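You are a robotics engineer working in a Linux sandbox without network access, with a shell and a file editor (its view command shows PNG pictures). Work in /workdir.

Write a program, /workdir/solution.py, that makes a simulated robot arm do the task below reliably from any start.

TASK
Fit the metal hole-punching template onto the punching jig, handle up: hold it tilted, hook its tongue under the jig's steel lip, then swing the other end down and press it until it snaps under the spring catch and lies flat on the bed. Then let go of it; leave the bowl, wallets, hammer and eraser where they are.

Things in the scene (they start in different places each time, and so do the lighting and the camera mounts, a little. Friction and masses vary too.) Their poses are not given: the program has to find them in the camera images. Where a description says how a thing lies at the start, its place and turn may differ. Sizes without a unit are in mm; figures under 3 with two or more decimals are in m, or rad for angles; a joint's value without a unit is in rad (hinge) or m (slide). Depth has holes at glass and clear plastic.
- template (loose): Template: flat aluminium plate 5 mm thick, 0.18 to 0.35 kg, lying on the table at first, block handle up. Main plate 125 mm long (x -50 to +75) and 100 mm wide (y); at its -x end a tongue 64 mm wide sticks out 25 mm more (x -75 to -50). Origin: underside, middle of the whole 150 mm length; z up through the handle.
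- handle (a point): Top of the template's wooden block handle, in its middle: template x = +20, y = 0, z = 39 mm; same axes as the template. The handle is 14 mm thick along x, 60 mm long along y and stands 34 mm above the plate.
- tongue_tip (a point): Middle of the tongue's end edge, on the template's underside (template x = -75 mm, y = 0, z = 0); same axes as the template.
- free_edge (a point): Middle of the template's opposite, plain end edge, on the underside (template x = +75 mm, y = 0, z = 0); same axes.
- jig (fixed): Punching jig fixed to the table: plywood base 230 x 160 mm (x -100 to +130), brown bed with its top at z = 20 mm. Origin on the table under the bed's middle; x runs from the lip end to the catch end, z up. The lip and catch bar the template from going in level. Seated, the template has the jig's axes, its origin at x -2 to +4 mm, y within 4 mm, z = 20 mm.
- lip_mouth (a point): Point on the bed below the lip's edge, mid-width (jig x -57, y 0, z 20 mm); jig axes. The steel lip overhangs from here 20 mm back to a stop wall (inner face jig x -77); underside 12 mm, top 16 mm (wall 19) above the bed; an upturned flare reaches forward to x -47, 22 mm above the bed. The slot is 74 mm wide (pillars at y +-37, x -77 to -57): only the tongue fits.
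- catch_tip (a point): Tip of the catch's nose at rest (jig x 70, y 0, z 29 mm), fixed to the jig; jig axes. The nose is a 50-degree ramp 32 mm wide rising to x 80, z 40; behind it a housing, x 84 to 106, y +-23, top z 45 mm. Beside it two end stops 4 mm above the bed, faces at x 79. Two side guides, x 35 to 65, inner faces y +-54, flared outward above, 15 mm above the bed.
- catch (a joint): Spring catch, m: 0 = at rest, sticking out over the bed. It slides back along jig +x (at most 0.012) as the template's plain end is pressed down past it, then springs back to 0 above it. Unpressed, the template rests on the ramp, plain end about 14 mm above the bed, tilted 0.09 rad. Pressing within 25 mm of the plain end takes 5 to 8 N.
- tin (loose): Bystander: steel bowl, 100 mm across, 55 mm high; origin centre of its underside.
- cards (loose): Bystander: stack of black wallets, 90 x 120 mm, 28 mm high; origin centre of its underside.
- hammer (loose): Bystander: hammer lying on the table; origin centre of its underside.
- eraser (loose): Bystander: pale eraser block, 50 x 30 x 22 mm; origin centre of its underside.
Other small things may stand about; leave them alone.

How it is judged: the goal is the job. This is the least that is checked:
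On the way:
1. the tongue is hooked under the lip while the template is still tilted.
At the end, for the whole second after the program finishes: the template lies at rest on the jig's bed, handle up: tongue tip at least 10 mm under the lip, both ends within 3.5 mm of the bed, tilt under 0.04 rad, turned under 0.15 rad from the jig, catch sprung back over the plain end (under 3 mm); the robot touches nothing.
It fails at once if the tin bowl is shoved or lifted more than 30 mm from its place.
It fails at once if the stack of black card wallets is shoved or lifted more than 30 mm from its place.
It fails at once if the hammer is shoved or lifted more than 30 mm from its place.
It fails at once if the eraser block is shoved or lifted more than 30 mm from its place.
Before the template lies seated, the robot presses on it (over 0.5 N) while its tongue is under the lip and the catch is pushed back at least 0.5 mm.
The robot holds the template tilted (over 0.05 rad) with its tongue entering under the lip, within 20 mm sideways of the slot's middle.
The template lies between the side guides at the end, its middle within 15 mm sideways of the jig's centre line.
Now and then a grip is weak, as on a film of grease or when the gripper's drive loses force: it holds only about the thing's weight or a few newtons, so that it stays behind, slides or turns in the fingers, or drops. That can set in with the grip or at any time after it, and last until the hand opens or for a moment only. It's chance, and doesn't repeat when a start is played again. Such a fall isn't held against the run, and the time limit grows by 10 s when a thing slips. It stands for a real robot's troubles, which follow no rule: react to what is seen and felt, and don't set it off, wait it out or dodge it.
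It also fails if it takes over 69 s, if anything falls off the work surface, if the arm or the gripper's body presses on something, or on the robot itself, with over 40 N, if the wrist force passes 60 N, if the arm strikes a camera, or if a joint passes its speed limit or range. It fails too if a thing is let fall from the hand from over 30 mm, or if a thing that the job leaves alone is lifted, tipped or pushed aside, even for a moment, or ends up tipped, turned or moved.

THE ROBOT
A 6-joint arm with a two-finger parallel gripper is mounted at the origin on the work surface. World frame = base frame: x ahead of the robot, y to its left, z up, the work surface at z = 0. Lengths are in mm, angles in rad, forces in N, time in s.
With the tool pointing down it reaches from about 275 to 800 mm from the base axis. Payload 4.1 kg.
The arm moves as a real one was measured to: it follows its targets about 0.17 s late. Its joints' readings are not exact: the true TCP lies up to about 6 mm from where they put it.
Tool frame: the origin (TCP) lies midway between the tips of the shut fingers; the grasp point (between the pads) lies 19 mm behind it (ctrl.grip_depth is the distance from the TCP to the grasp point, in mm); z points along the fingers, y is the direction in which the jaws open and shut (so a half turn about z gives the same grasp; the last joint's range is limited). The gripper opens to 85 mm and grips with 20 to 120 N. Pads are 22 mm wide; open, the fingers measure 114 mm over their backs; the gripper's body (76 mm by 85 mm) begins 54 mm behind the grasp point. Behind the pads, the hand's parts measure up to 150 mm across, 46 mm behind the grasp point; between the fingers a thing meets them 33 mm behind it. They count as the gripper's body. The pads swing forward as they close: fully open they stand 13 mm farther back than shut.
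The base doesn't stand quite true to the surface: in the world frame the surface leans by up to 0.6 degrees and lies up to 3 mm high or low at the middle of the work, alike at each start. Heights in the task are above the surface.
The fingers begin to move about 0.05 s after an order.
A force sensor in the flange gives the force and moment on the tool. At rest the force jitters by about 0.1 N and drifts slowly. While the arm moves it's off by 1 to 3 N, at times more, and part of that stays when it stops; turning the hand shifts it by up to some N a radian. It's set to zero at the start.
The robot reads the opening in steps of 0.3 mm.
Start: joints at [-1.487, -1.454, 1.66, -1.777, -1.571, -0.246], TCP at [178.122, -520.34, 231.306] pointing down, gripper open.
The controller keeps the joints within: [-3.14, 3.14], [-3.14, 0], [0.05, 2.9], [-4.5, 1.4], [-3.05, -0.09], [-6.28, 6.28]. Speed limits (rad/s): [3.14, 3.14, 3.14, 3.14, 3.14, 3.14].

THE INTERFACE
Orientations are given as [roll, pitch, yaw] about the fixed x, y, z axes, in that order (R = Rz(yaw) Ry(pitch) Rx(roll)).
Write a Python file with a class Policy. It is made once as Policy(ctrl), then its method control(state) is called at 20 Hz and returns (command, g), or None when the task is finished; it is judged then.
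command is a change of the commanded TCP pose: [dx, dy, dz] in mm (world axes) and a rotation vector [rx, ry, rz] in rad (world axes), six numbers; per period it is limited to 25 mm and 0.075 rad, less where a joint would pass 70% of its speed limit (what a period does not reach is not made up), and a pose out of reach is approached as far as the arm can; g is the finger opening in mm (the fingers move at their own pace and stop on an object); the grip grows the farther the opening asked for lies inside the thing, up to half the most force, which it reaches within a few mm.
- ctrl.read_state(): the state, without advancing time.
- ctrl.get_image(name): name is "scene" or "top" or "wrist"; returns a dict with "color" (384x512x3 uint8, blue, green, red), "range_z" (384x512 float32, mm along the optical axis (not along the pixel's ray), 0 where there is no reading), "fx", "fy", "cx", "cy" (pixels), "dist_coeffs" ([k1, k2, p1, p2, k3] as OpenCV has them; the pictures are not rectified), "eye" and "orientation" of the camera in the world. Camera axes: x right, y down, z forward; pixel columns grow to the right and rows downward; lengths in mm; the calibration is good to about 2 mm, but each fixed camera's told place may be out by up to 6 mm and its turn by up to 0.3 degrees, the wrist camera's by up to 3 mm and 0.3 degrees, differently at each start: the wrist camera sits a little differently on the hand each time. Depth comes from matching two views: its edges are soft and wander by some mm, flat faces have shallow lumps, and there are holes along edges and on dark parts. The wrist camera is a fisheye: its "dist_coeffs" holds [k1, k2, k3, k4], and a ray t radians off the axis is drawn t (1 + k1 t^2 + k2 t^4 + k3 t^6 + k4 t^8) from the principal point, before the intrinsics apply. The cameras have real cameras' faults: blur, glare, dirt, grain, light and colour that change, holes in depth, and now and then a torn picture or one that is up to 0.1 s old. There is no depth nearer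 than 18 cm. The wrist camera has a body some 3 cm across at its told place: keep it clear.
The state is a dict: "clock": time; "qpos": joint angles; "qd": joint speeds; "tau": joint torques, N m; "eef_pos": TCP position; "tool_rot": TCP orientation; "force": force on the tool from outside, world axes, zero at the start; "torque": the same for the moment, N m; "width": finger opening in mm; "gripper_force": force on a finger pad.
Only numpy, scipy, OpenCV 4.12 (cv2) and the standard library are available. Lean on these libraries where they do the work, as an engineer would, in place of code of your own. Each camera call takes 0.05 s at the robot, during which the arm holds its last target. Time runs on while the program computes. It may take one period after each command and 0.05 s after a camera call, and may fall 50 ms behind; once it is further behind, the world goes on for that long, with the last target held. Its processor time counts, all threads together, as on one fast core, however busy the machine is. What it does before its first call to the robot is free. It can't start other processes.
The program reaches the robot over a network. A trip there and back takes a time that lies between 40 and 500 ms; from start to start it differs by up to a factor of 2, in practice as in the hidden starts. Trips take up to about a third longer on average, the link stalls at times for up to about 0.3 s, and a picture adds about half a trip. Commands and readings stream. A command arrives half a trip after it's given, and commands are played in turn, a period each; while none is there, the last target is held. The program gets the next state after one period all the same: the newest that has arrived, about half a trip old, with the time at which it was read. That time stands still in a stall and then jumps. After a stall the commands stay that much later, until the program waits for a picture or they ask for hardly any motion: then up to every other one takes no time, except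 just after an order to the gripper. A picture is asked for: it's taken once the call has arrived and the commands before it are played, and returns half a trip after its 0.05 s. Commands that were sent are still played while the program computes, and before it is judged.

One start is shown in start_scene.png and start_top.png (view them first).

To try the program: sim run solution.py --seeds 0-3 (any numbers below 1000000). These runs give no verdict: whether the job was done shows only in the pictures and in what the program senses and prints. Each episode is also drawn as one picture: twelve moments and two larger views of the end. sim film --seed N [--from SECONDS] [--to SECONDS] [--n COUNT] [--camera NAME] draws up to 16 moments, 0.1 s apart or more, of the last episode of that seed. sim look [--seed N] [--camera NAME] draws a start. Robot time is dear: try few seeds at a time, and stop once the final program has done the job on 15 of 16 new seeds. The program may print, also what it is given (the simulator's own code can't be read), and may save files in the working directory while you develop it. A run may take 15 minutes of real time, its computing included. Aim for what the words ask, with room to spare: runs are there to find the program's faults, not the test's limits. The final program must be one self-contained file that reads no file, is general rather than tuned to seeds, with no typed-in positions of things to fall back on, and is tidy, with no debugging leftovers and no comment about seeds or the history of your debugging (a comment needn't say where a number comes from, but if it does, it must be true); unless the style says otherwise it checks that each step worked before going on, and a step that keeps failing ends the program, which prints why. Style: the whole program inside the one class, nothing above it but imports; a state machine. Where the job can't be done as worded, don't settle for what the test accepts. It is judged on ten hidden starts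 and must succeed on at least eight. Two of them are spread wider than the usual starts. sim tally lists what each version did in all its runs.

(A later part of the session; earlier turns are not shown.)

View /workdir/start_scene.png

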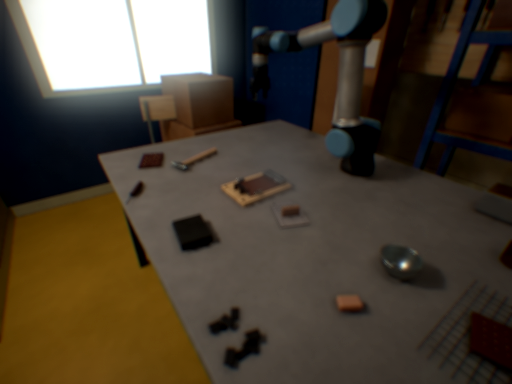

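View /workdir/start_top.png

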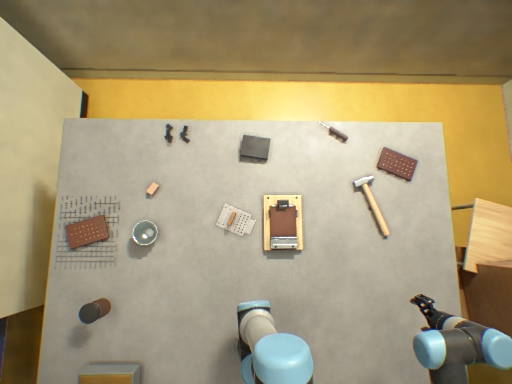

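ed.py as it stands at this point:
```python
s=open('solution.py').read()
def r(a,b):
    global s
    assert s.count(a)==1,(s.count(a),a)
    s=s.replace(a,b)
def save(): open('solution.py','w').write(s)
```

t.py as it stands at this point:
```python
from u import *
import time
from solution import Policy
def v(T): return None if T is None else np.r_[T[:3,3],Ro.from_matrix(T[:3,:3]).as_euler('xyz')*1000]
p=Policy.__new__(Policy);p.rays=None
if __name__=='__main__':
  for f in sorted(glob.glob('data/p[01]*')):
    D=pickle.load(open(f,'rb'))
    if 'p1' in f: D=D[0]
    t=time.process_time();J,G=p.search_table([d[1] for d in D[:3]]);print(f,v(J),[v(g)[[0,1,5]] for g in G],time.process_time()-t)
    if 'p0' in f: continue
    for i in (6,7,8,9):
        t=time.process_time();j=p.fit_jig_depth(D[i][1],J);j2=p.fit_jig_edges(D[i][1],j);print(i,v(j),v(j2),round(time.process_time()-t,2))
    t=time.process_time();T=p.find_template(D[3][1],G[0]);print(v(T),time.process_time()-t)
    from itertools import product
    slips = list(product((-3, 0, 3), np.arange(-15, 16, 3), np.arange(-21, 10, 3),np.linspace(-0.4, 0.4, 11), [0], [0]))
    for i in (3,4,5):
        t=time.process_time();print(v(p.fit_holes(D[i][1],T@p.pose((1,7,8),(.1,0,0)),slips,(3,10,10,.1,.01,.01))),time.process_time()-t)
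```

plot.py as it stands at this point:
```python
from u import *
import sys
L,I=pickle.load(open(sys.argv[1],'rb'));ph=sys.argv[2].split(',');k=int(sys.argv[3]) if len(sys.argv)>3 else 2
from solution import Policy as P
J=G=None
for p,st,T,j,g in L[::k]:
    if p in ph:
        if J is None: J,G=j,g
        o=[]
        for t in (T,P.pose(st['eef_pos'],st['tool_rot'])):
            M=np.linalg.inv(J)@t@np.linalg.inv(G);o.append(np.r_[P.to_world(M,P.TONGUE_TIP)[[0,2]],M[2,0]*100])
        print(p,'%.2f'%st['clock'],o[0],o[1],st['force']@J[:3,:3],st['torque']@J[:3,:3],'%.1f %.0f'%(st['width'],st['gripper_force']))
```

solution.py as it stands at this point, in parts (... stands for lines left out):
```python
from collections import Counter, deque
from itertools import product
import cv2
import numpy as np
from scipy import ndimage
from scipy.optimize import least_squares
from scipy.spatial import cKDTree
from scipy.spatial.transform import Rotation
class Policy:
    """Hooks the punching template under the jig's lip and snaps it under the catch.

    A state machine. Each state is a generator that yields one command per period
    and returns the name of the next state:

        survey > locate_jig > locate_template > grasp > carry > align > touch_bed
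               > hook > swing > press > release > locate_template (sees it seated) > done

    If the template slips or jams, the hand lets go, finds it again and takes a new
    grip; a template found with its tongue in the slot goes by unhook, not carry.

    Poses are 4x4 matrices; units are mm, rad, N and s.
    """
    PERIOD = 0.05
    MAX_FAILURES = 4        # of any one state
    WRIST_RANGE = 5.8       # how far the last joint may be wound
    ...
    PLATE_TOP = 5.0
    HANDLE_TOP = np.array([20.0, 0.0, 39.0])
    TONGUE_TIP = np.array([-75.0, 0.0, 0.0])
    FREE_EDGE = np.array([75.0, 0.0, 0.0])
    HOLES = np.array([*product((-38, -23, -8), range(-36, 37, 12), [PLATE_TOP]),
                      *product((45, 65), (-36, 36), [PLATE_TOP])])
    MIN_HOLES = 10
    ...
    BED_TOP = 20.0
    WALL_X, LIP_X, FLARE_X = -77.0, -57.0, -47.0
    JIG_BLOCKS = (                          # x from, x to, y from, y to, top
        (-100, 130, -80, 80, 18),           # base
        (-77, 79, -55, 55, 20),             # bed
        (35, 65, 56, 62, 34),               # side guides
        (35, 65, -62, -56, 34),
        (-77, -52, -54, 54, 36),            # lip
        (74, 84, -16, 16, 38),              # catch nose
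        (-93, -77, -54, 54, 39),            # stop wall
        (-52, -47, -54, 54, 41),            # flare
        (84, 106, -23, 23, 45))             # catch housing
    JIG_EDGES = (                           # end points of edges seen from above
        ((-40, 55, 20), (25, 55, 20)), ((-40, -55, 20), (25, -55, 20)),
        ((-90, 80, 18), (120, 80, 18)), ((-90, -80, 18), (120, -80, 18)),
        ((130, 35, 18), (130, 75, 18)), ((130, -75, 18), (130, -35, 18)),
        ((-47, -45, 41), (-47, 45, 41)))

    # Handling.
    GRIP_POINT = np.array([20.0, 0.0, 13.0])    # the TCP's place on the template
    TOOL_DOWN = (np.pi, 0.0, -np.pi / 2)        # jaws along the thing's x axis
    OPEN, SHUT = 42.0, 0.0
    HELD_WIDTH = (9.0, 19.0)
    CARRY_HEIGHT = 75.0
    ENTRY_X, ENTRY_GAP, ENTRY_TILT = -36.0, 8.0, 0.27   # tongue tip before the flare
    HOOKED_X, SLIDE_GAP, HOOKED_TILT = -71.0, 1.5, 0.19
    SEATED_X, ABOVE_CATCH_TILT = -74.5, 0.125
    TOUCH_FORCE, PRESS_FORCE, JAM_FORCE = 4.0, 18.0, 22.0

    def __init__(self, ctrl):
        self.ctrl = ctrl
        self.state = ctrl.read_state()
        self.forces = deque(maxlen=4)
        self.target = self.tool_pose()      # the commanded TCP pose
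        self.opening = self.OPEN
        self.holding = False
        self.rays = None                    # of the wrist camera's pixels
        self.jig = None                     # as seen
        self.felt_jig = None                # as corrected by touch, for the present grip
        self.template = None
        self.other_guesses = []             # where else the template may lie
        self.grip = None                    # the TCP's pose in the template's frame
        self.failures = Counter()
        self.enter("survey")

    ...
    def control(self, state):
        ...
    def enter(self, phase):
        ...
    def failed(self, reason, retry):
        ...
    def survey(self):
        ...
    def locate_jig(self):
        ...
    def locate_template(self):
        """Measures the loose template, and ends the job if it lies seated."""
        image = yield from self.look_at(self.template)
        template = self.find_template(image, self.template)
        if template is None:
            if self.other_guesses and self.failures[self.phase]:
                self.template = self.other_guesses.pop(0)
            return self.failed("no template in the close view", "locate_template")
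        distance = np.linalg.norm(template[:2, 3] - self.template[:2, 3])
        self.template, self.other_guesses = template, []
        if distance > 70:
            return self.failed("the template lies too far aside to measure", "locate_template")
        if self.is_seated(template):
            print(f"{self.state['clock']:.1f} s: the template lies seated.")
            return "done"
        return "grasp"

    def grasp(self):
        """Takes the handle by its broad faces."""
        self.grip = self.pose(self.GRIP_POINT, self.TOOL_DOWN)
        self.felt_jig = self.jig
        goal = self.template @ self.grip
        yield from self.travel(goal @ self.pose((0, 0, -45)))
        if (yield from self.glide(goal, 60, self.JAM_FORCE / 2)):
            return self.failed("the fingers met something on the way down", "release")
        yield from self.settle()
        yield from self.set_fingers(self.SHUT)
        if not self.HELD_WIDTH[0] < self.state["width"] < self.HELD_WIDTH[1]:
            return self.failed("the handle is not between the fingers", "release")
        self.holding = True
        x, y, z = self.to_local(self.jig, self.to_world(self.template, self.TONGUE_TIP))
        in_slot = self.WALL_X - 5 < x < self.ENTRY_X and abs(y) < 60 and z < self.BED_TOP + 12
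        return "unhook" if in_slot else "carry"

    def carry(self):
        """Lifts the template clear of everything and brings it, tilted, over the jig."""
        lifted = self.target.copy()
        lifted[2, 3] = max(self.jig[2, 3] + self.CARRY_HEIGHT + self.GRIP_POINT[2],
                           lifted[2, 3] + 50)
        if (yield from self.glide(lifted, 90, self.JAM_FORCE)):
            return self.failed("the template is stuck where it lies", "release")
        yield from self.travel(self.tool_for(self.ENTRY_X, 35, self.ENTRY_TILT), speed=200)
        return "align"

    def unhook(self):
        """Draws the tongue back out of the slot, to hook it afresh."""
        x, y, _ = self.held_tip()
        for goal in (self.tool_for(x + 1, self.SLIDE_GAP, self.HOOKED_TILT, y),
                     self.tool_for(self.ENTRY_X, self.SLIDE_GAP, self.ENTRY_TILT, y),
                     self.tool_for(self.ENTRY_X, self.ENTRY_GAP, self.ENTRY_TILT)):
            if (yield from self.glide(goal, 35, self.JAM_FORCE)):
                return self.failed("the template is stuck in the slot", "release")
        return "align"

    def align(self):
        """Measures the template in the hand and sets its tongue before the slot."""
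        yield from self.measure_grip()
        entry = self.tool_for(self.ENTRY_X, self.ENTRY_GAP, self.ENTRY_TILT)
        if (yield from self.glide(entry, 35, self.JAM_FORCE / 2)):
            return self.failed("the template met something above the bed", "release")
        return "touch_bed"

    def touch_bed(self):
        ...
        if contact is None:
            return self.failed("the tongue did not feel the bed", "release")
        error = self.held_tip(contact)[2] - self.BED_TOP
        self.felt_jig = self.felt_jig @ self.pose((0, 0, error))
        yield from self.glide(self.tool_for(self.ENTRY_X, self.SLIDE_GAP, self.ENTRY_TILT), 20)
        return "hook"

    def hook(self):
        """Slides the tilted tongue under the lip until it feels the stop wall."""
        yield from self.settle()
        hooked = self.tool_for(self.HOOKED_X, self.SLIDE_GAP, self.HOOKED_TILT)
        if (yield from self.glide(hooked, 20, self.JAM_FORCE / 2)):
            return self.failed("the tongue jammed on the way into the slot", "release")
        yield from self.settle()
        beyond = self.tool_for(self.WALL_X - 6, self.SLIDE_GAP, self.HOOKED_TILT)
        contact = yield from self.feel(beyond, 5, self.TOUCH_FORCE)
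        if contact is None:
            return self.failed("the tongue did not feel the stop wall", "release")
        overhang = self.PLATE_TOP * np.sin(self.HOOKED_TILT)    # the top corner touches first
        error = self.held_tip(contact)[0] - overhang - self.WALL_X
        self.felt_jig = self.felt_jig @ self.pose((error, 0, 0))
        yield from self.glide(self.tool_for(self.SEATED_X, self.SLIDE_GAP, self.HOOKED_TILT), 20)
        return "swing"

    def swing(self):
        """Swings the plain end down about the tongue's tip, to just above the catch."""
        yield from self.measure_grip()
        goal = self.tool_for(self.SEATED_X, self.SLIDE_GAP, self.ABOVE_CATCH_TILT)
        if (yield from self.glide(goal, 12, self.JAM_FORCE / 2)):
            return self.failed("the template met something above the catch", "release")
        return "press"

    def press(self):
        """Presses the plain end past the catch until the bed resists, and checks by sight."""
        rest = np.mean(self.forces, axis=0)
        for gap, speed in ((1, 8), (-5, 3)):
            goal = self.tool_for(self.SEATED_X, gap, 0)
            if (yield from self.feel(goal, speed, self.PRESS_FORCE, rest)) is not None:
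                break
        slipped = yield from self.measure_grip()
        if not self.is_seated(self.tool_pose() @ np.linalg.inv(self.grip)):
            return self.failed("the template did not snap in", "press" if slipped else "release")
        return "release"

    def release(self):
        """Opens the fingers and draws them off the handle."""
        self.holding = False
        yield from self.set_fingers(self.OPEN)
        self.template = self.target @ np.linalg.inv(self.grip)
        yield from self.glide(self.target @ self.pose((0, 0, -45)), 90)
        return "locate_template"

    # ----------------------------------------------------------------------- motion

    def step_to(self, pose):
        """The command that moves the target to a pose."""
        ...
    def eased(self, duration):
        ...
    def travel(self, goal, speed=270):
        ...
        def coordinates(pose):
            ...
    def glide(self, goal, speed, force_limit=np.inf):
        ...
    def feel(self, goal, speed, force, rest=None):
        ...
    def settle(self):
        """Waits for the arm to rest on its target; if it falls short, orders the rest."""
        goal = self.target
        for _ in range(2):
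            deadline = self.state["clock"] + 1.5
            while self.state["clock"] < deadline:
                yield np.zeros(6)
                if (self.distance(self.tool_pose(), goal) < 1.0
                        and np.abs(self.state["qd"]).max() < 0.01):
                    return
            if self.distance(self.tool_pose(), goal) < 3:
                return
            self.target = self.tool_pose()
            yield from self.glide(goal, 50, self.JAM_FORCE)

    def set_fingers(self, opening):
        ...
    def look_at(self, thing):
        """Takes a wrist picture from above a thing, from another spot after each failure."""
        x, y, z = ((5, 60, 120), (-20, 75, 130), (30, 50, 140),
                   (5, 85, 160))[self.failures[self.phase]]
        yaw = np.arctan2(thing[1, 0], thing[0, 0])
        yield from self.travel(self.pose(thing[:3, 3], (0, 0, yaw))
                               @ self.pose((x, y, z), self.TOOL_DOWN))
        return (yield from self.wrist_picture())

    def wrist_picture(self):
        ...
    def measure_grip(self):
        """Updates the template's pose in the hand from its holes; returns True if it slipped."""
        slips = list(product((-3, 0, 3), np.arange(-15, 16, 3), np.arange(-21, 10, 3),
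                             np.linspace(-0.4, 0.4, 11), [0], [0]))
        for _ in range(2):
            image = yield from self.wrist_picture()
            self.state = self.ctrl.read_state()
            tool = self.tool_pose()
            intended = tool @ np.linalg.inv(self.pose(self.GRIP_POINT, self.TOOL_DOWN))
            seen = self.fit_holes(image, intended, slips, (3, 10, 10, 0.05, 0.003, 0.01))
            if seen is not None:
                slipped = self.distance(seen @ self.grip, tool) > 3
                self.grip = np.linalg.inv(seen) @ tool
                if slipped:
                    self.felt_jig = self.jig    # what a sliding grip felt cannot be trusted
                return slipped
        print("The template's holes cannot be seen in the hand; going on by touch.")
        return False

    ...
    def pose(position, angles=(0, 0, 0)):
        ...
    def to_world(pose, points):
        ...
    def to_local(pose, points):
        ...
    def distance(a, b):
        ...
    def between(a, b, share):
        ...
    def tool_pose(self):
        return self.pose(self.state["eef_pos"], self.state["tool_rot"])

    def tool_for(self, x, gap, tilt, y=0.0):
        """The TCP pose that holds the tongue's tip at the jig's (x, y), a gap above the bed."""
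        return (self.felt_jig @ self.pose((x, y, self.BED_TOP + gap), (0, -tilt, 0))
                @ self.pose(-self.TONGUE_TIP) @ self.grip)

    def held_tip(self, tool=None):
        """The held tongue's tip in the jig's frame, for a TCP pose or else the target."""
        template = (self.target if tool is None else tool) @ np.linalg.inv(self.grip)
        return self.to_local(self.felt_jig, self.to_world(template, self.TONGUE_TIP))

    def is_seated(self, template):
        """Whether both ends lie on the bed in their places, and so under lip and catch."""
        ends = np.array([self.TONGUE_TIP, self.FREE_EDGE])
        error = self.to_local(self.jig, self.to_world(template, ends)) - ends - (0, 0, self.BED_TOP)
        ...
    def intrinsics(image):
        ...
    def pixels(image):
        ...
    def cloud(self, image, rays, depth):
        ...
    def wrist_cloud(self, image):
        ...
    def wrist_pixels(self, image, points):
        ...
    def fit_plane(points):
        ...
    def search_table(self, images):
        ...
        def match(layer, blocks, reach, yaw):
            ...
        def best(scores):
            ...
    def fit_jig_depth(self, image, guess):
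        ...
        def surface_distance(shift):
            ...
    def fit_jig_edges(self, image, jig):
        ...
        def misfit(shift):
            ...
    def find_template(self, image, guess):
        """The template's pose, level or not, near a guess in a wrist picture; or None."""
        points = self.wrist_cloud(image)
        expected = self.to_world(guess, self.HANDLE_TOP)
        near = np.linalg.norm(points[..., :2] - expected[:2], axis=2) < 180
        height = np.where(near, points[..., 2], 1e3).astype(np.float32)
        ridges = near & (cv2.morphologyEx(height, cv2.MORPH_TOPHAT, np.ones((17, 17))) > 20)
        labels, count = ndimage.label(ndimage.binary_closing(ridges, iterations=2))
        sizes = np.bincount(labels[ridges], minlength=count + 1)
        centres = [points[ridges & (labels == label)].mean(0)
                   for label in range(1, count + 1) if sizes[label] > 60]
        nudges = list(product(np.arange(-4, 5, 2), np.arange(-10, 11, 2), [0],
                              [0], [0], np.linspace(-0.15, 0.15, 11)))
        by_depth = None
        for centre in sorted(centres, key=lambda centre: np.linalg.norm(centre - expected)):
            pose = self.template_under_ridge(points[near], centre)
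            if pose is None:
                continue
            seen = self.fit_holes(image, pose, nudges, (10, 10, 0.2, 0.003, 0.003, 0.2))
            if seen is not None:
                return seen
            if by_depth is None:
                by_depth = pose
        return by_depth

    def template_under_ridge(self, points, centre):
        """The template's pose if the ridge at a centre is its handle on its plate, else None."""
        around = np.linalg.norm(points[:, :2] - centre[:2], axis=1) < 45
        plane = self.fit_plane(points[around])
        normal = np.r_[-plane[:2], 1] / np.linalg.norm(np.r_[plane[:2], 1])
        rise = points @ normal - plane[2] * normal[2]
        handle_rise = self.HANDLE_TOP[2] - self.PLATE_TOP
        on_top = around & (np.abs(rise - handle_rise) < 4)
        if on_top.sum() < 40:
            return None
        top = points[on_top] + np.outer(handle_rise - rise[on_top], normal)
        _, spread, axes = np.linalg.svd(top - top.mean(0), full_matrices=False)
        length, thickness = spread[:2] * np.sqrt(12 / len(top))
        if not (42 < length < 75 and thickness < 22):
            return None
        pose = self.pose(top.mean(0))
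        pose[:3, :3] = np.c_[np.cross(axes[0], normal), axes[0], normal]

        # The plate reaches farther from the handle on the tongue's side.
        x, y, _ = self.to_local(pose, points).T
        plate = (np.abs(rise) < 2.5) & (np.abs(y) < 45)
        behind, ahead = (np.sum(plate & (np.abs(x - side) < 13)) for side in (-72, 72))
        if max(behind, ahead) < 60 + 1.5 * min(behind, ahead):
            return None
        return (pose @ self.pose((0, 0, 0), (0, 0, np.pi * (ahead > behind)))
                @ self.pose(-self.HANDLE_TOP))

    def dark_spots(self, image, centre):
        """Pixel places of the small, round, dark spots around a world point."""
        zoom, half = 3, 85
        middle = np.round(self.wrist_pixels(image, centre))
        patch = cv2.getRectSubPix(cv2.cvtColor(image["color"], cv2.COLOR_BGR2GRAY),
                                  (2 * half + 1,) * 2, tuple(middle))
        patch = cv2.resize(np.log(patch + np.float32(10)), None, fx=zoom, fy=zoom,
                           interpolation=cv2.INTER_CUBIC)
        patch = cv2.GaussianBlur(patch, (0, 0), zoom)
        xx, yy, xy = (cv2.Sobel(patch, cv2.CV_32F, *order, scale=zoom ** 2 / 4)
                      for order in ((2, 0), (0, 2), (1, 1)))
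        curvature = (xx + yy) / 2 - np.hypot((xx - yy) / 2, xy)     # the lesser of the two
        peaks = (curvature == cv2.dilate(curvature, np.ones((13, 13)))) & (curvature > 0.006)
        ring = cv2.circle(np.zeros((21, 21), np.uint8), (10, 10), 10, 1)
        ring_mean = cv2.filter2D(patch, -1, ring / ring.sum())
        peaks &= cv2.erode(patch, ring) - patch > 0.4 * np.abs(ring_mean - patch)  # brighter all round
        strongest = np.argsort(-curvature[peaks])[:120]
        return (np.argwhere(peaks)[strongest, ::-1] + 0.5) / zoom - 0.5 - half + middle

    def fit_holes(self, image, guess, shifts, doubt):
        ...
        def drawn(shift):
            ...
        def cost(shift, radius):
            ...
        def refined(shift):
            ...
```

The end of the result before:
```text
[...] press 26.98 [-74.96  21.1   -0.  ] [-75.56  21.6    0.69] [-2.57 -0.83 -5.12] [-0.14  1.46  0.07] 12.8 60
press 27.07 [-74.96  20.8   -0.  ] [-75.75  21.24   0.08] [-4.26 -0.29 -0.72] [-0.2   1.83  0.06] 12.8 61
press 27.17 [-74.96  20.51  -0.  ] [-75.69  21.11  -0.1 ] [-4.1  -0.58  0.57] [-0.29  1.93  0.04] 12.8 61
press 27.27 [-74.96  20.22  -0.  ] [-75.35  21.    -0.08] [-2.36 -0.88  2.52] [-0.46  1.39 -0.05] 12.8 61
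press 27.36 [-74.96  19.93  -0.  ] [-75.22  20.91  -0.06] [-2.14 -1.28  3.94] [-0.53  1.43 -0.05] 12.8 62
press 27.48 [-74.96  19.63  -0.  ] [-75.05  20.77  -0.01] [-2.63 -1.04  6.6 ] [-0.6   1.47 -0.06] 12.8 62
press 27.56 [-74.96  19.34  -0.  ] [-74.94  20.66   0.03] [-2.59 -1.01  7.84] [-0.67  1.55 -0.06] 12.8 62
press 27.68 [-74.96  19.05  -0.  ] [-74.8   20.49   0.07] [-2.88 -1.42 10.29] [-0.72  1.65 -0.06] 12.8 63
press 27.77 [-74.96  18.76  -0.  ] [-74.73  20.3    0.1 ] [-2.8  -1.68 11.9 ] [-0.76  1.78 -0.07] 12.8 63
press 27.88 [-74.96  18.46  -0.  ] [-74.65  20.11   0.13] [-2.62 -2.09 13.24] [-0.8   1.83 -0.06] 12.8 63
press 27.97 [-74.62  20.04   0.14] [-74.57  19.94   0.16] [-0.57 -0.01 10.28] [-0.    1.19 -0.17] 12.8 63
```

```bash
cd /workdir; python3 - <<'E'
import ed
from ed import r
r("SEATED_X, ABOVE_CATCH_TILT = -74.5, 0.125","SEATED_X, ABOVE_CATCH_TILT = -74.5, 0.125\n    PRESS_TILT = -0.01                                  # the plain end meets the bed first")
r("self.SEATED_X, gap, 0)","self.SEATED_X, gap, self.PRESS_TILT)")
ed.save()
E
cat > drop.txt <<'E'

_Q=Policy
class Policy(_Q):
    n=None
    def control(s,st):
        r=super().control(st)
        if r is None or not s.I or s.grip is None: return r
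        k=int(abs(s.I[0][1]['eye'][0]*1000))
        tip=s.held_tip(s.tool_pose());d=np.linalg.norm(s.to_local(s.jig,st['eef_pos'])[:2]-(52,0))
        go={409259:s.phase=='carry' and d<140,420549:s.phase=='carry' and d<70,434626:s.phase=='align',411811:s.phase=='hook' and tip[0]<-48,447877:s.phase=='swing'}[k]
        if s.n is None and go: s.n=0;print('FORCED DROP')
        if s.n is not None and s.n<5:
            s.n+=1;return r[0],24
        return r
E
cat solution.py wrap.txt drop.txt > dbg_drop.py; sim run dbg_drop.py --seeds 1,2,3,4,6
```

```text
seed 1: ran (42.76 s, 1.03 s of it while the program computed)
  peaks (forces smoothed over 0.04 s; joint_speed as a share of its limit): {'wrist_N': 19.72, 'joint_speed': 0.55}
  printed:
      > 0.0 survey w85.5
      > 0.0 locate_jig w85.5
      > 5.6 locate_template w42.1
      > 8.6 grasp w42.1 T in jig [-190.4, -353.5, 1.4, 5.7, 3.7, 1389.1]
      > 11.5 carry w13.7
    12.1 s, carry: the template slipped out of the fingers
      > 12.1 release w1.2
      > 13.1 locate_template w42.1
      > 14.2 grasp w42.1 T in jig [-189.8, -350.2, 1.1, 8.4, -0.6, 1405.0]
      > 16.8 carry w13.1
    FORCED DROP
    20.0 s, carry: the template slipped out of the fingers
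      > 20.0 release w3.1
      > 21.0 locate_template w42.1
    22.2 s, locate_template: the template lies too far aside to measure
      > 22.2 locate_template w42.1 T in jig [15.7, -133.9, -0.4, -9.3, -0.9, -34.1]
      > 23.6 grasp w42.1 T in jig [15.3, -135.4, 0.3, 3.7, 4.3, -46.0]
      > 26.2 carry w12.8
      > 27.8 align w12.8
        grip [2.2, -0.8, 1.0, -5.4, -0.3, 3.8]
      > 29.5 touch_bed w12.8
      > 31.4 hook w12.8 felt [0.0, 0.0, 1.5]
      > 35.1 swing w12.8 felt [-0.3, 0.0, 1.5]
        grip [2.1, -0.6, 0.5, -4.7, -0.0, 3.5]
      > 36.1 press w12.8
        grip [2.4, -1.0, 0.8, -9.4, -0.6, 2.4]
      > 39.1 release w12.8
      > 40.0 locate_template w42.1
    41.2 s: the template lies seated.
      > 41.2 done w42.1 T in jig [1.4, 0.6, 20.2, 2.3, 4.1, -3.6]
    data/r_409259.pkl
seed 2: ran (37.12 s, 0.9 s of it while the program computed)
  peaks (forces smoothed over 0.04 s; joint_speed as a share of its limit): {'wrist_N': 26.98, 'joint_speed': 0.42}
  printed:
      > 0.0 survey w85.5
      > 0.0 locate_jig w85.5
      > 4.2 locate_template w42.1
      > 7.0 grasp w42.1 T in jig [-250.9, 394.9, 0.6, 3.1, -3.2, 1126.1]
      > 9.8 carry w12.8
    FORCED DROP
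      > 13.5 align w24.0
    13.7 s, align: the template slipped out of the fingers
      > 13.7 release w1.9
      > 14.6 locate_template w42.1
    15.8 s, locate_template: the template lies too far aside to measure
      > 15.8 locate_template w42.1 T in jig [24.1, 118.1, 11.5, -171.9, -35.4, -204.8]
      > 17.2 grasp w42.1 T in jig [23.0, 122.0, 10.4, -179.2, -33.0, -167.5]
      > 19.9 carry w12.8
      > 21.3 align w12.8
        grip [-0.6, 0.1, -2.5, -4.5, 0.5, -4.1]
      > 22.8 touch_bed w12.8
      > 25.5 hook w12.8 felt [0.0, -0.0, -2.8]
      > 29.3 swing w12.8 felt [0.8, -0.0, -2.8]
        grip [-0.5, -0.0, -2.3, -0.6, 0.1, -2.7]
      > 30.5 press w12.8
        grip [-0.3, -0.1, -2.3, -6.5, 0.0, -1.0]
      > 33.4 release w12.8
      > 34.4 locate_template w42.1
    35.5 s: the template lies seated.
      > 35.5 done w42.1 T in jig [2.1, -0.0, 20.1, -1.0, 1.6, 0.2]
    data/r_420549.pkl
seed 3: ran (40.86 s, 1.01 s of it while the program computed)
  peaks (forces smoothed over 0.04 s; joint_speed as a share of its limit): {'wrist_N': 15.3, 'joint_speed': 0.37}
  printed:
      > 0.0 survey w85.5
      > 0.0 locate_jig w85.5
      > 5.7 locate_template w42.1
      > 9.8 grasp w42.1 T in jig [19.4, -518.9, 2.0, 8.3, -9.1, -2975.9]
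      > 12.6 carry w12.8
      > 16.8 align w12.8
    FORCED DROP
        grip [-12.6, -6.4, -32.9, -15.4, 2.4, -4.0]
    18.0 s, align: the template slipped out of the fingers
      > 18.0 release w0.0
      > 18.9 locate_template w42.1
      > 20.1 grasp w42.1 T in jig [32.9, -5.0, 34.7, 4.5, -194.2, -8.8]
      > 22.8 unhook w12.8
      > 23.5 align w12.8
        grip [-0.1, -0.6, 0.5, -8.4, 0.1, 2.0]
      > 24.4 touch_bed w12.8
      > 26.6 hook w12.8 felt [-0.0, 0.0, 0.1]
      > 30.5 swing w12.8 felt [-0.5, 0.0, 0.1]
        grip [-0.1, -0.7, 0.5, -9.1, -0.1, 1.0]
      > 31.6 press w12.8
        grip [0.0, -0.9, 5.8, -11.0, 0.3, 3.3]
      > 37.1 release w12.8
      > 38.1 locate_template w42.1
    39.2 s: the template lies seated.
      > 39.2 done w42.1 T in jig [0.8, 0.7, 20.1, 0.0, 3.7, -1.7]
    data/r_434626.pkl
seed 4: ran (25.87 s, 0.87 s of it while the program computed)
  peaks (forces smoothed over 0.04 s; joint_speed as a share of its limit): {'wrist_N': 27.88, 'joint_speed': 0.35}
  printed:
      > 0.0 survey w85.5
      > 0.0 locate_jig w85.5
      > 4.2 locate_template w42.1
      > 6.0 grasp w42.1 T in jig [-58.9, 171.0, -0.1, 2.7, -1.9, -35.5]
      > 8.8 carry w13.1
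      > 10.7 align w13.1
        grip [-0.1, -0.7, -0.3, 1.8, 0.2, 2.9]
      > 12.3 touch_bed w13.1
      > 14.7 hook w13.1 felt [0.0, 0.0, -0.5]
    FORCED DROP
      > 18.5 swing w13.1 felt [1.3, 0.0, -0.5]
        grip [-1.2, -1.0, -4.1, 7.3, 2.2, -9.2]
      > 19.6 press w12.8
        grip [-0.1, -0.5, -5.9, 17.3, 0.1, 4.3]
      > 22.1 release w12.8
      > 23.0 locate_template w42.1
    24.2 s: the template lies seated.
      > 24.2 done w42.1 T in jig [3.4, 1.1, 19.9, 1.8, -3.3, 15.2]
    data/r_411811.pkl
seed 6: ran (28.02 s, 0.78 s of it while the program computed)
  peaks (forces smoothed over 0.04 s; joint_speed as a share of its limit): {'wrist_N': 17.71, 'joint_speed': 0.35}
  printed:
      > 0.0 survey w85.5
      > 0.0 locate_jig w85.5
      > 3.7 locate_template w42.1
      > 7.2 grasp w42.1 T in jig [-24.7, 348.8, 0.2, 4.8, -1.2, 2328.8]
      > 9.7 carry w12.8
      > 13.2 align w12.8
        grip [-0.7, -0.9, -0.1, -1.2, 1.0, 2.4]
      > 14.6 touch_bed w12.8
      > 17.1 hook w12.8 felt [0.0, -0.0, -0.7]
      > 21.2 swing w12.8 felt [-0.4, 0.0, -0.7]
    FORCED DROP
        grip [-4.7, -1.8, -8.8, 15.4, 4.6, -14.5]
    22.1 s, swing: the template met something above the catch
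      > 22.1 release w11.2
      > 23.0 locate_template w42.1
    24.1 s, locate_template: no template in the close view
      > 24.1 locate_template w42.1 T in jig [-3.2, -0.9, 25.9, 19.7, -187.3, -17.1]
    25.3 s, locate_template: no template in the close view
      > 25.3 locate_template w42.1 T in jig [-3.2, -0.9, 25.9, 19.7, -187.3, -17.1]
    26.5 s: the template lies seated.
      > 26.5 done w42.1 T in jig [-1.6, 1.1, 20.3, -1.0, 3.6, 1.5]
    data/r_447877.pkl
seed 1 drawn, picture: /workdir/pics/film_19_1.png
seed 2 drawn, picture: /workdir/pics/film_19_2.png
seed 3 drawn, picture: /workdir/pics/film_19_3.png
seed 4 drawn, picture: /workdir/pics/film_19_4.png
seed 6 drawn, picture: /workdir/pics/film_19_6.png
5 run
```

```bash
cd /workdir; cat > h3.py <<'E'
from t import *
from scipy import ndimage
L,I=pickle.load(open('data/r_447877.pkl','rb'));R=[]
for ph,im,st,J,T,G in I[-3:]:
    points=p.wrist_cloud(im);expected=p.to_world(T,p.HANDLE_TOP)
    near = np.linalg.norm(points[..., :2] - expected[:2], axis=2) < 180
    height = np.where(near, points[..., 2], 1e3).astype(np.float32)
    ridges = near & (cv2.morphologyEx(height, cv2.MORPH_TOPHAT, np.ones((17, 17))) > 20)
    h=cv2.applyColorMap(np.clip(height*3.5,0,255).astype('u1'),cv2.COLORMAP_JET);h[~near]=0
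    c=im['color'].copy();c[ridges]=(0,0,255)
    R.append(np.vstack([cv2.resize(a[100:220,180:350],None,fx=3,fy=3,interpolation=0) for a in (im['color'],h,c)]))
cv2.imwrite('m.png',np.hstack(R))
for f in sorted(glob.glob('data/r_*')):
    L,I=pickle.load(open(f,'rb'))
    F=np.array([l[1]['force'][2] for l in L if l[0]=='touch_bed'])[5:-10];G=np.array([l[1]['force']@l[3][:3,0] for l in L if l[0]=='hook'])[-36:-11]
    print(f,np.ptp(F).round(1),np.ptp(G).round(1))
E
python3 h3.py; python3 plot.py data/r_434626.pkl press 6
```

View /workdir/m.png

```text
data/r_409259.pkl 0.9 0.8
data/r_411811.pkl 1.3 1.6
data/r_420549.pkl 1.1 1.3
data/r_420995.pkl 1.1 1.6
data/r_427583.pkl 1.4 1.0
data/r_434626.pkl 1.1 1.3
data/r_447877.pkl 1.1 1.3
press 31.62 [-75.03  21.59  12.07] [-75.32  21.29  15.23] [ 0.01 -0.92 -3.43] [-0.01  0.35  0.01] 12.8 59
press 31.93 [-75.15  21.47   9.71] [-75.29  21.3   12.03] [ 0.16 -0.47 -4.44] [-0.02  0.24  0.01] 12.8 59
press 32.22 [-75.21  21.37   7.33] [-75.37  21.24   9.75] [-0.19 -0.53 -3.35] [-0.03  0.21 -0.01] 12.8 59
press 32.52 [-75.22  21.29   4.95] [-75.45  21.38   7.42] [-4.93 -1.12  1.75] [-0.05  0.99  0.01] 12.8 60
press 32.83 [-75.18  21.21   2.57] [-75.57  21.31   5.  ] [-5.27 -1.04 -2.64] [-0.05  1.44  0.01] 12.8 59
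press 33.12 [-75.08  21.14   0.19] [-76.    20.82   2.46] [-5.42  0.04 -7.03] [-0.05  1.55  0.01] 12.8 59
press 33.42 [-75.01  20.67  -1.  ] [-75.29  20.93   0.25] [-0.4  -1.86 -2.95] [-0.05  0.09  0.  ] 12.8 59
press 33.72 [-75.01  19.79  -1.  ] [-74.46  21.38  -0.73] [-2.94 -1.02 10.18] [-0.12  0.5   0.01] 12.8 61
press 34.02 [-75.01  18.91  -1.  ] [-74.43  20.61  -0.78] [-3.03 -0.7  10.97] [-0.04  0.48  0.  ] 12.8 63
press 34.33 [-75.01  18.03  -1.  ] [-74.41  19.76  -0.77] [-2.1  -0.44 10.62] [-0.03  0.48  0.02] 12.8 65
press 34.62 [-75.01  17.15  -1.  ] [-74.39  18.9   -0.76] [-2.48 -0.4  10.97] [0.01 0.51 0.01] 12.8 67
press 34.92 [-75.01  16.28  -1.  ] [-74.37  18.05  -0.76] [-2.28 -0.4  11.25] [0.01 0.49 0.01] 12.8 69
press 35.23 [-75.01  15.4   -1.  ] [-74.35  17.2   -0.75] [-2.59 -0.73 12.54] [-0.01  0.54  0.02] 12.8 71
press 35.52 [-75.01  15.11  -1.  ] [-74.33  16.35  -0.74] [-3.02 -0.75 12.9 ] [0.   0.56 0.01] 12.8 74
press 35.83 [-75.01  15.11  -1.  ] [-74.31  16.1   -0.73] [-3.33 -1.15 14.61] [-0.08  0.77  0.02] 12.8 74
press 36.11 [-75.01  15.11  -1.  ] [-74.32  16.09  -0.73] [-3.23 -1.35 14.27] [-0.09  0.78 -0.  ] 12.8 74
press 36.42 [-75.01  15.11  -1.  ] [-74.32  16.09  -0.73] [-3.72 -1.48 14.58] [-0.08  0.79  0.02] 12.8 74
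press 36.72 [-75.01  15.11  -1.  ] [-74.32  16.09  -0.73] [-3.53 -1.27 14.47] [-0.07  0.78  0.01] 12.8 74
```

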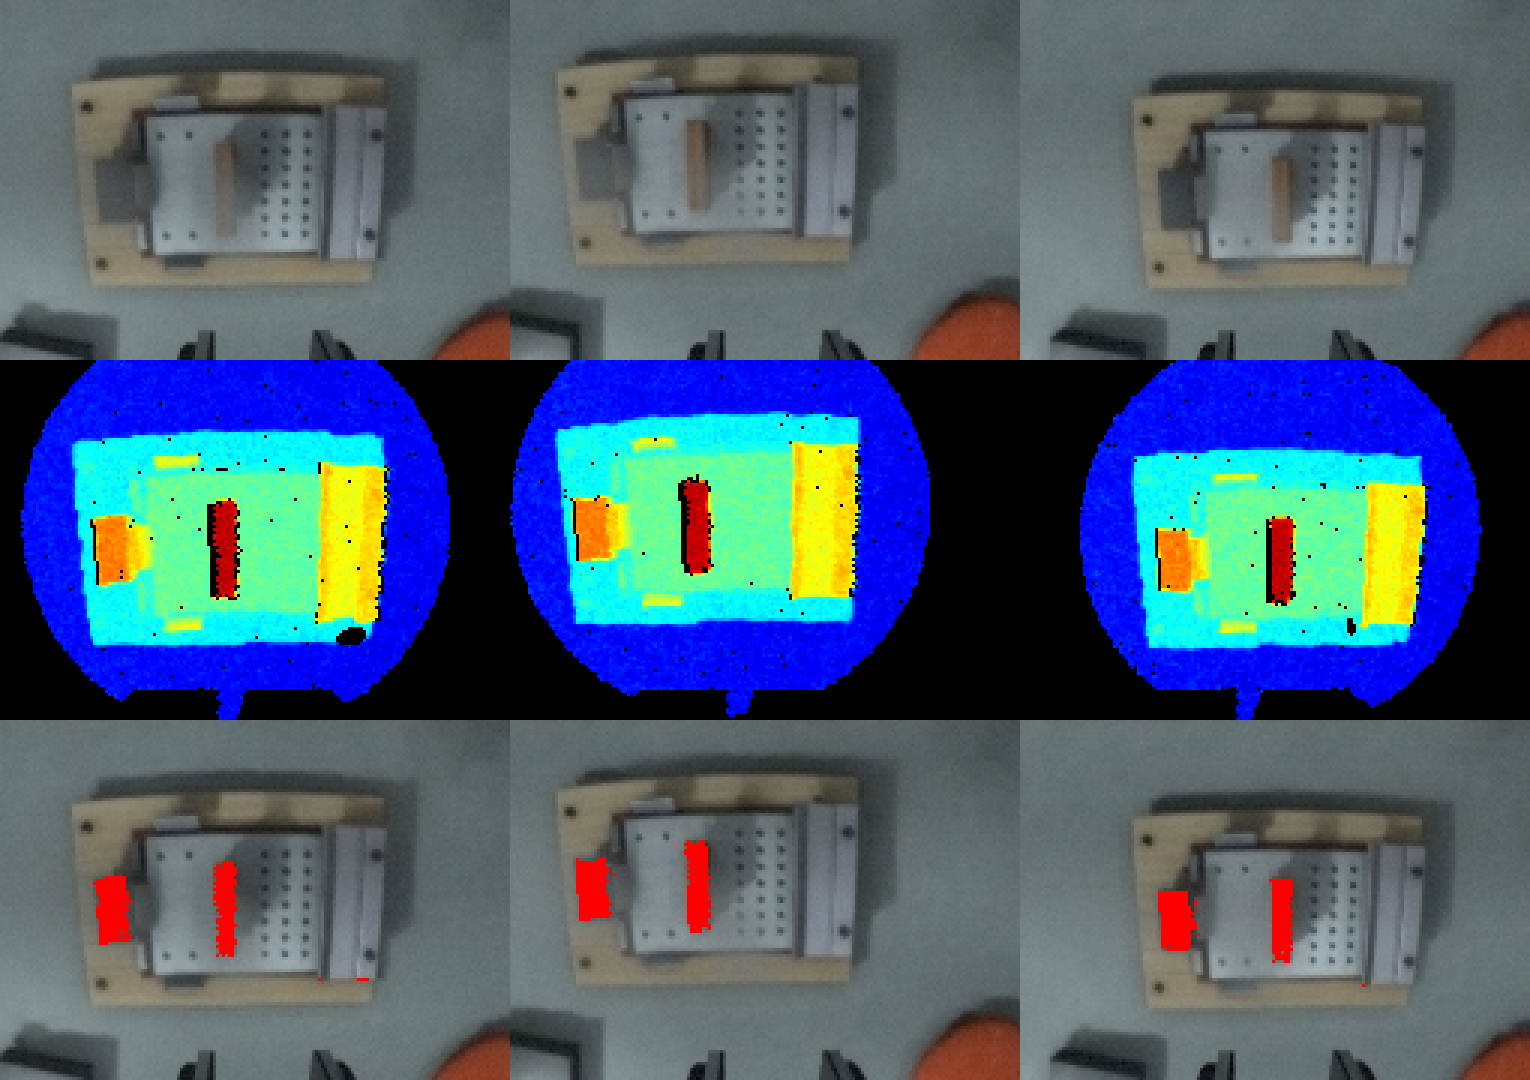

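```bash
cd /workdir; python3 - <<'E'
import ed
from ed import r
def between(a,b,new):
    s=ed.s;r(s[s.index(a):s.index(b)],new)
between("    def hook(self)","    def release",'''    def hook(self):
        """Slides the tilted tongue under the lip."""
        yield from self.settle()
        hooked = self.tool_for(self.HOOKED_X, self.SLIDE_GAP, self.HOOKED_TILT)
        if (yield from self.glide(hooked, 20, self.BUMP_FORCE)):
            return self.failed("the tongue jammed on the way into the slot", "release")
        return "swing"

    def swing(self):
        """Swings the plain end down about the tongue's tip, to just above the catch."""
        goal = self.tool_for(self.HOOKED_X - 2, self.SLIDE_GAP, self.LOW_TILT)
        if (yield from self.glide(goal, 15, self.BUMP_FORCE)):
            return self.failed("the template met something above the catch", "release")
        return "touch_wall"

    def touch_wall(self):
        """Pushes the tongue home until it feels the stop wall, then eases off."""
        yield from self.settle()
        beyond = self.tool_for(self.WALL_X - 6, self.SLIDE_GAP, self.LOW_TILT)
        contact = yield from self.feel(beyond, 5, self.TOUCH_FORCE)
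        if contact is None:
            return self.failed("the tongue did not feel the stop wall", "release")
        overhang = self.PLATE_TOP * np.sin(self.LOW_TILT)   # the top corner touches first
        error = self.held_tip(contact)[0] - overhang - self.WALL_X
        self.felt_jig = self.felt_jig @ self.pose((error, 0, 0))
        yield from self.glide(self.tool_for(self.SEATED_X, self.SLIDE_GAP, self.LOW_TILT), 20)
        yield from self.measure_grip()
        return "press"

    def press(self):
        """Presses the plain end past the catch until the bed resists, and checks by sight."""
        rest = np.mean(self.forces, axis=0)
        for gap, speed in ((1, 8), (-5, 3)):
            goal = self.tool_for(self.SEATED_X, gap, self.PRESS_TILT)
            if (yield from self.feel(goal, speed, self.PRESS_FORCE, rest)) is not None:
                break
        self.pressed = True
        slipped = yield from self.measure_grip()
        if not self.is_seated(self.held_template()):
            press_on = slipped and not self.failures[self.phase]
            return self.failed("the template did not snap in", "press" if press_on else "release")
        return "release"

''')
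between("    ENTRY_X, ENTRY_GAP","\n    def __init__",'''    TOUCH_FORCE, BUMP_FORCE, PRESS_FORCE, JAM_FORCE = 4.0, 11.0, 18.0, 22.0

    # The way in: the jig x of the tongue's tip, its gap above the bed, the template's tilt.
    ENTRY_X, HOOKED_X, SEATED_X = -36.0, -71.0, -75.2
    HOVER_GAP, ENTRY_GAP, SLIDE_GAP = 42.0, 8.0, 1.5
    ENTRY_TILT, HOOKED_TILT, LOW_TILT = 0.27, 0.19, 0.13
    PRESS_TILT = -0.01      # so that the plain end meets the bed first
''')
ed.s=ed.s.replace("self.JAM_FORCE / 2","self.BUMP_FORCE")
r("""        yield from self.travel(self.tool_for(self.ENTRY_X, 35, self.ENTRY_TILT), speed=200)""","""        hover = self.tool_for(self.ENTRY_X, self.HOVER_GAP, self.ENTRY_TILT)
        yield from self.travel(hover, speed=200)""")
r("> hook > swing > press > release > locate_template (sees it seated) > done","> hook > swing > touch_wall > press > release > locate_template > done")
r("""        yield from self.set_fingers(self.OPEN)
        self.template = self.target @ np.linalg.inv(self.grip)
""","""        self.template = self.held_template()
        yield from self.set_fingers(self.OPEN)
""")
r("""    def held_tip(self, tool=None):
        \"\"\"The held tongue's tip in the jig's frame, for a TCP pose or else the target.\"\"\"
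        template = (self.target if tool is None else tool) @ np.linalg.inv(self.grip)
""","""    def held_template(self):
        return self.tool_pose() @ np.linalg.inv(self.grip)

    def held_tip(self, tool):
        \"\"\"The held tongue's tip in the jig's frame, for a TCP pose.\"\"\"
        template = tool @ np.linalg.inv(self.grip)
""")
r("self.held_tip()","self.held_tip(self.target)")
r("        self.holding = False\n        self.rays","        self.holding = False\n        self.pressed = False\n        self.rays")
r("""            print(f"{self.state['clock']:.1f} s: the template lies seated.")
            return "done"
""","""            print("The template lies seated." if self.pressed else
                  "The template lies seated, but it fell into place without being pressed.")
            return "done"
        self.failures[self.phase] = 0
""")
r("""(0, 0, -45)))
        if (yield""","""(0, 0, -45)))
        yield from self.settle()
        if (yield""")
r("""        for _ in range(2):
            deadline""","""        for try_again in (True, False):
            deadline""")
r("""            yield from self.glide(goal, 50, self.JAM_FORCE)
""","""            if try_again:
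                yield from self.glide(goal, 50, self.JAM_FORCE)
""")
r("""        yield from self.travel(self.pose(thing[:3, 3], (0, 0, yaw))
                               @ self.pose((x, y, z), self.TOOL_DOWN))""","""        level = min(thing[2, 3], self.jig[2, 3] + 30)   # a dropped thing lies below its last place
        yield from self.travel(self.pose((*thing[:2, 3], level), (0, 0, yaw))
                               @ self.pose((x, y, z), self.TOOL_DOWN))""")
r("axis=2) < 180","axis=2) < 220")
between("        by_depth = None\n","        around = np.linalg",'''        by_depth = None
        for centre in sorted(centres, key=lambda centre: np.linalg.norm(centre - expected)):
            poses = self.poses_under_ridge(points[near], centre)
            for pose in poses:
                seen = self.fit_holes(image, pose, nudges, (10, 10, 0.2, 0.003, 0.003, 0.2))
                if seen is not None:
                    return seen
            if poses and by_depth is None:
                by_depth = self.choose_by_plate(points[near], poses)
        return by_depth

    def poses_under_ridge(self, points, centre):
        """The two template poses that make a ridge its handle; none if it is no handle."""
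''')
between("        if on_top.sum()","    def dark_spots",'''        if on_top.sum() < 40:
            return []
        top = points[on_top] + np.outer(handle_rise - rise[on_top], normal)
        _, spread, axes = np.linalg.svd(top - top.mean(0), full_matrices=False)
        length, thickness = spread[:2] * np.sqrt(12 / len(top))
        if not (42 < length < 75 and thickness < 22):
            return []
        handle = self.pose(top.mean(0))
        handle[:3, :3] = np.c_[np.cross(axes[0], normal), axes[0], normal]
        return [handle @ self.pose((0, 0, 0), (0, 0, turn)) @ self.pose(-self.HANDLE_TOP)
                for turn in (0, np.pi)]

    def choose_by_plate(self, points, poses):
        """Of two opposite poses, the one with plate on its long side; None if unclear."""
        counts = [np.all(np.abs(self.to_local(pose, points) - (-42, 0, self.PLATE_TOP))
                         < (4, 45, 2.5), axis=1).sum() for pose in poses]
        return poses[np.argmax(counts)] if max(counts) > 30 + 1.3 * min(counts) else None

''')
ed.save()
E
sed -i "s/ph in('hook','swing')/ph in('hook','press')/" wrap.txt
cat > h4.py <<'E'
from t import *
import sys
for f in sorted(glob.glob('data/r_*')):
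    L,I=pickle.load(open(f,'rb'))
    for ph,im,st,J,T,G in I:
        if ph=='locate_template':
            t=time.process_time();A=p.find_template(im,T);t=time.process_time()-t
            B=p.find_template(dict(im,color=im['color']*0+255),T)
            print(f,'%.2f'%t,v(np.linalg.inv(J)@A) if A is not None else None,'| no colour:',None if B is None or A is None else v(np.linalg.inv(A)@B))
E
python3 h4.py
```

```text
data/r_409259.pkl 0.09 [-190.43 -353.47    1.43    5.65    3.66 1389.15] | no colour: [ 0.46 -0.69 -0.17 -0.28 -1.31  3.37]
data/r_409259.pkl 0.10 [-189.84 -350.16    1.08    8.43   -0.57 1405.02] | no colour: [ 0. -0.  0. -0.  0.  0.]
data/r_409259.pkl 0.10 [  15.65 -133.83   -0.34   -8.3    -0.18  -34.12] | no colour: [ 0. -0.  0. -0.  0.  0.]
data/r_409259.pkl 0.06 [  15.26 -135.38    0.34    3.68    4.28  -46.  ] | no colour: [ -0.05   0.36  -0.1    0.08   0.12 -18.53]
data/r_409259.pkl 0.05 [ 1.39  0.62 20.21  2.25  4.07 -3.55] | no colour: [-0.21 -0.23 -0.03  0.09  0.37 -7.94]
data/r_411811.pkl 0.06 [-58.87 171.03  -0.1    2.65  -1.94 -35.49] | no colour: [ 0.35 -1.72 -0.   -0.11 -0.07 -2.36]
data/r_411811.pkl 0.05 [ 3.41  1.09 19.94  1.82 -3.26 15.2 ] | no colour: [  0.81  -0.58   0.02   0.05  -0.25 -21.98]
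data/r_420549.pkl 0.05 [-250.89  394.91    0.56    3.08   -3.15 1126.07] | no colour: [ 0.33 -1.99  0.1   0.31  0.21  7.38]
data/r_420549.pkl 0.05 [  24.06  118.13   11.5  -171.85  -35.42 -204.79] | no colour: [-0.  0.  0.  0.  0. -0.]
data/r_420549.pkl 0.05 [  23.    121.97   10.41 -179.24  -33.   -167.46] | no colour: [  0.07  -2.9    0.06   0.05  -0.47 -15.71]
data/r_420549.pkl 0.05 [ 2.07 -0.01 20.08 -1.05  1.62  0.25] | no colour: [-0.4  -1.59  0.08  0.06  0.12 11.83]
data/r_420995.pkl 0.06 [   45.01  -347.93     0.45    -0.98    -6.79 -1544.97] | no colour: [ 0.07 -0.35  0.09  0.07  0.38 -3.24]
data/r_420995.pkl 0.05 [   45.18  -346.54     0.95    -6.71    -4.83 -1549.16] | no colour: [-0.32 -0.91  0.01 -0.11 -0.1  -4.26]
data/r_420995.pkl 0.10 [ 2.3   1.3  20.11 -3.55  3.8   8.35] | no colour: [-0.12 -0.84  0.02  0.17  0.29 -5.84]
data/r_427583.pkl 0.06 [-127.91  346.93    0.88   11.62   -7.37 1778.86] | no colour: [  0.09  -1.63   0.02   0.07   0.21 -15.27]
data/r_427583.pkl 0.06 [ 2.42  0.33 21.11  0.09 -0.96 -0.44] | no colour: [  0.1   -0.85  -0.02  -0.22  -0.63 -40.91]
data/r_434626.pkl 0.06 [   19.36  -518.86     1.98     8.29    -9.06 -2975.88] | no colour: [  0.11  -1.96  -0.09  -0.34  -0.3  -32.09]
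data/r_434626.pkl 0.05 [  32.95   -5.01   34.68    4.5  -194.17   -8.83] | no colour: [ 0.91 -0.02 -0.07  0.4  -0.47  3.86]
data/r_434626.pkl 0.06 [ 0.8   0.68 20.1   0.01  3.73 -1.69] | no colour: [ 0.57 -2.52 -0.11 -0.18 -1.03 -9.02]
data/r_447877.pkl 0.05 [ -24.75  348.76    0.24    4.77   -1.19 2328.84] | no colour: [ 0.17 -1.   -0.    0.26  0.17  6.01]
data/r_447877.pkl 0.05 [-1.47  1.11 20.13  2.2   0.53  2.7 ] | no colour: [-0.16 -2.24  0.   -0.23 -0.04 -6.77]
data/r_447877.pkl 0.10 [-1.61  1.16 20.21  4.29 -1.62  2.43] | no colour: [ -0.11   0.79   0.03  -0.09   0.03 -29.15]
data/r_447877.pkl 0.09 [-1.55  1.1  20.29 -0.96  3.6   1.46] | no colour: [  0.33  -2.65   0.03   0.07   0.15 -12.35]
```

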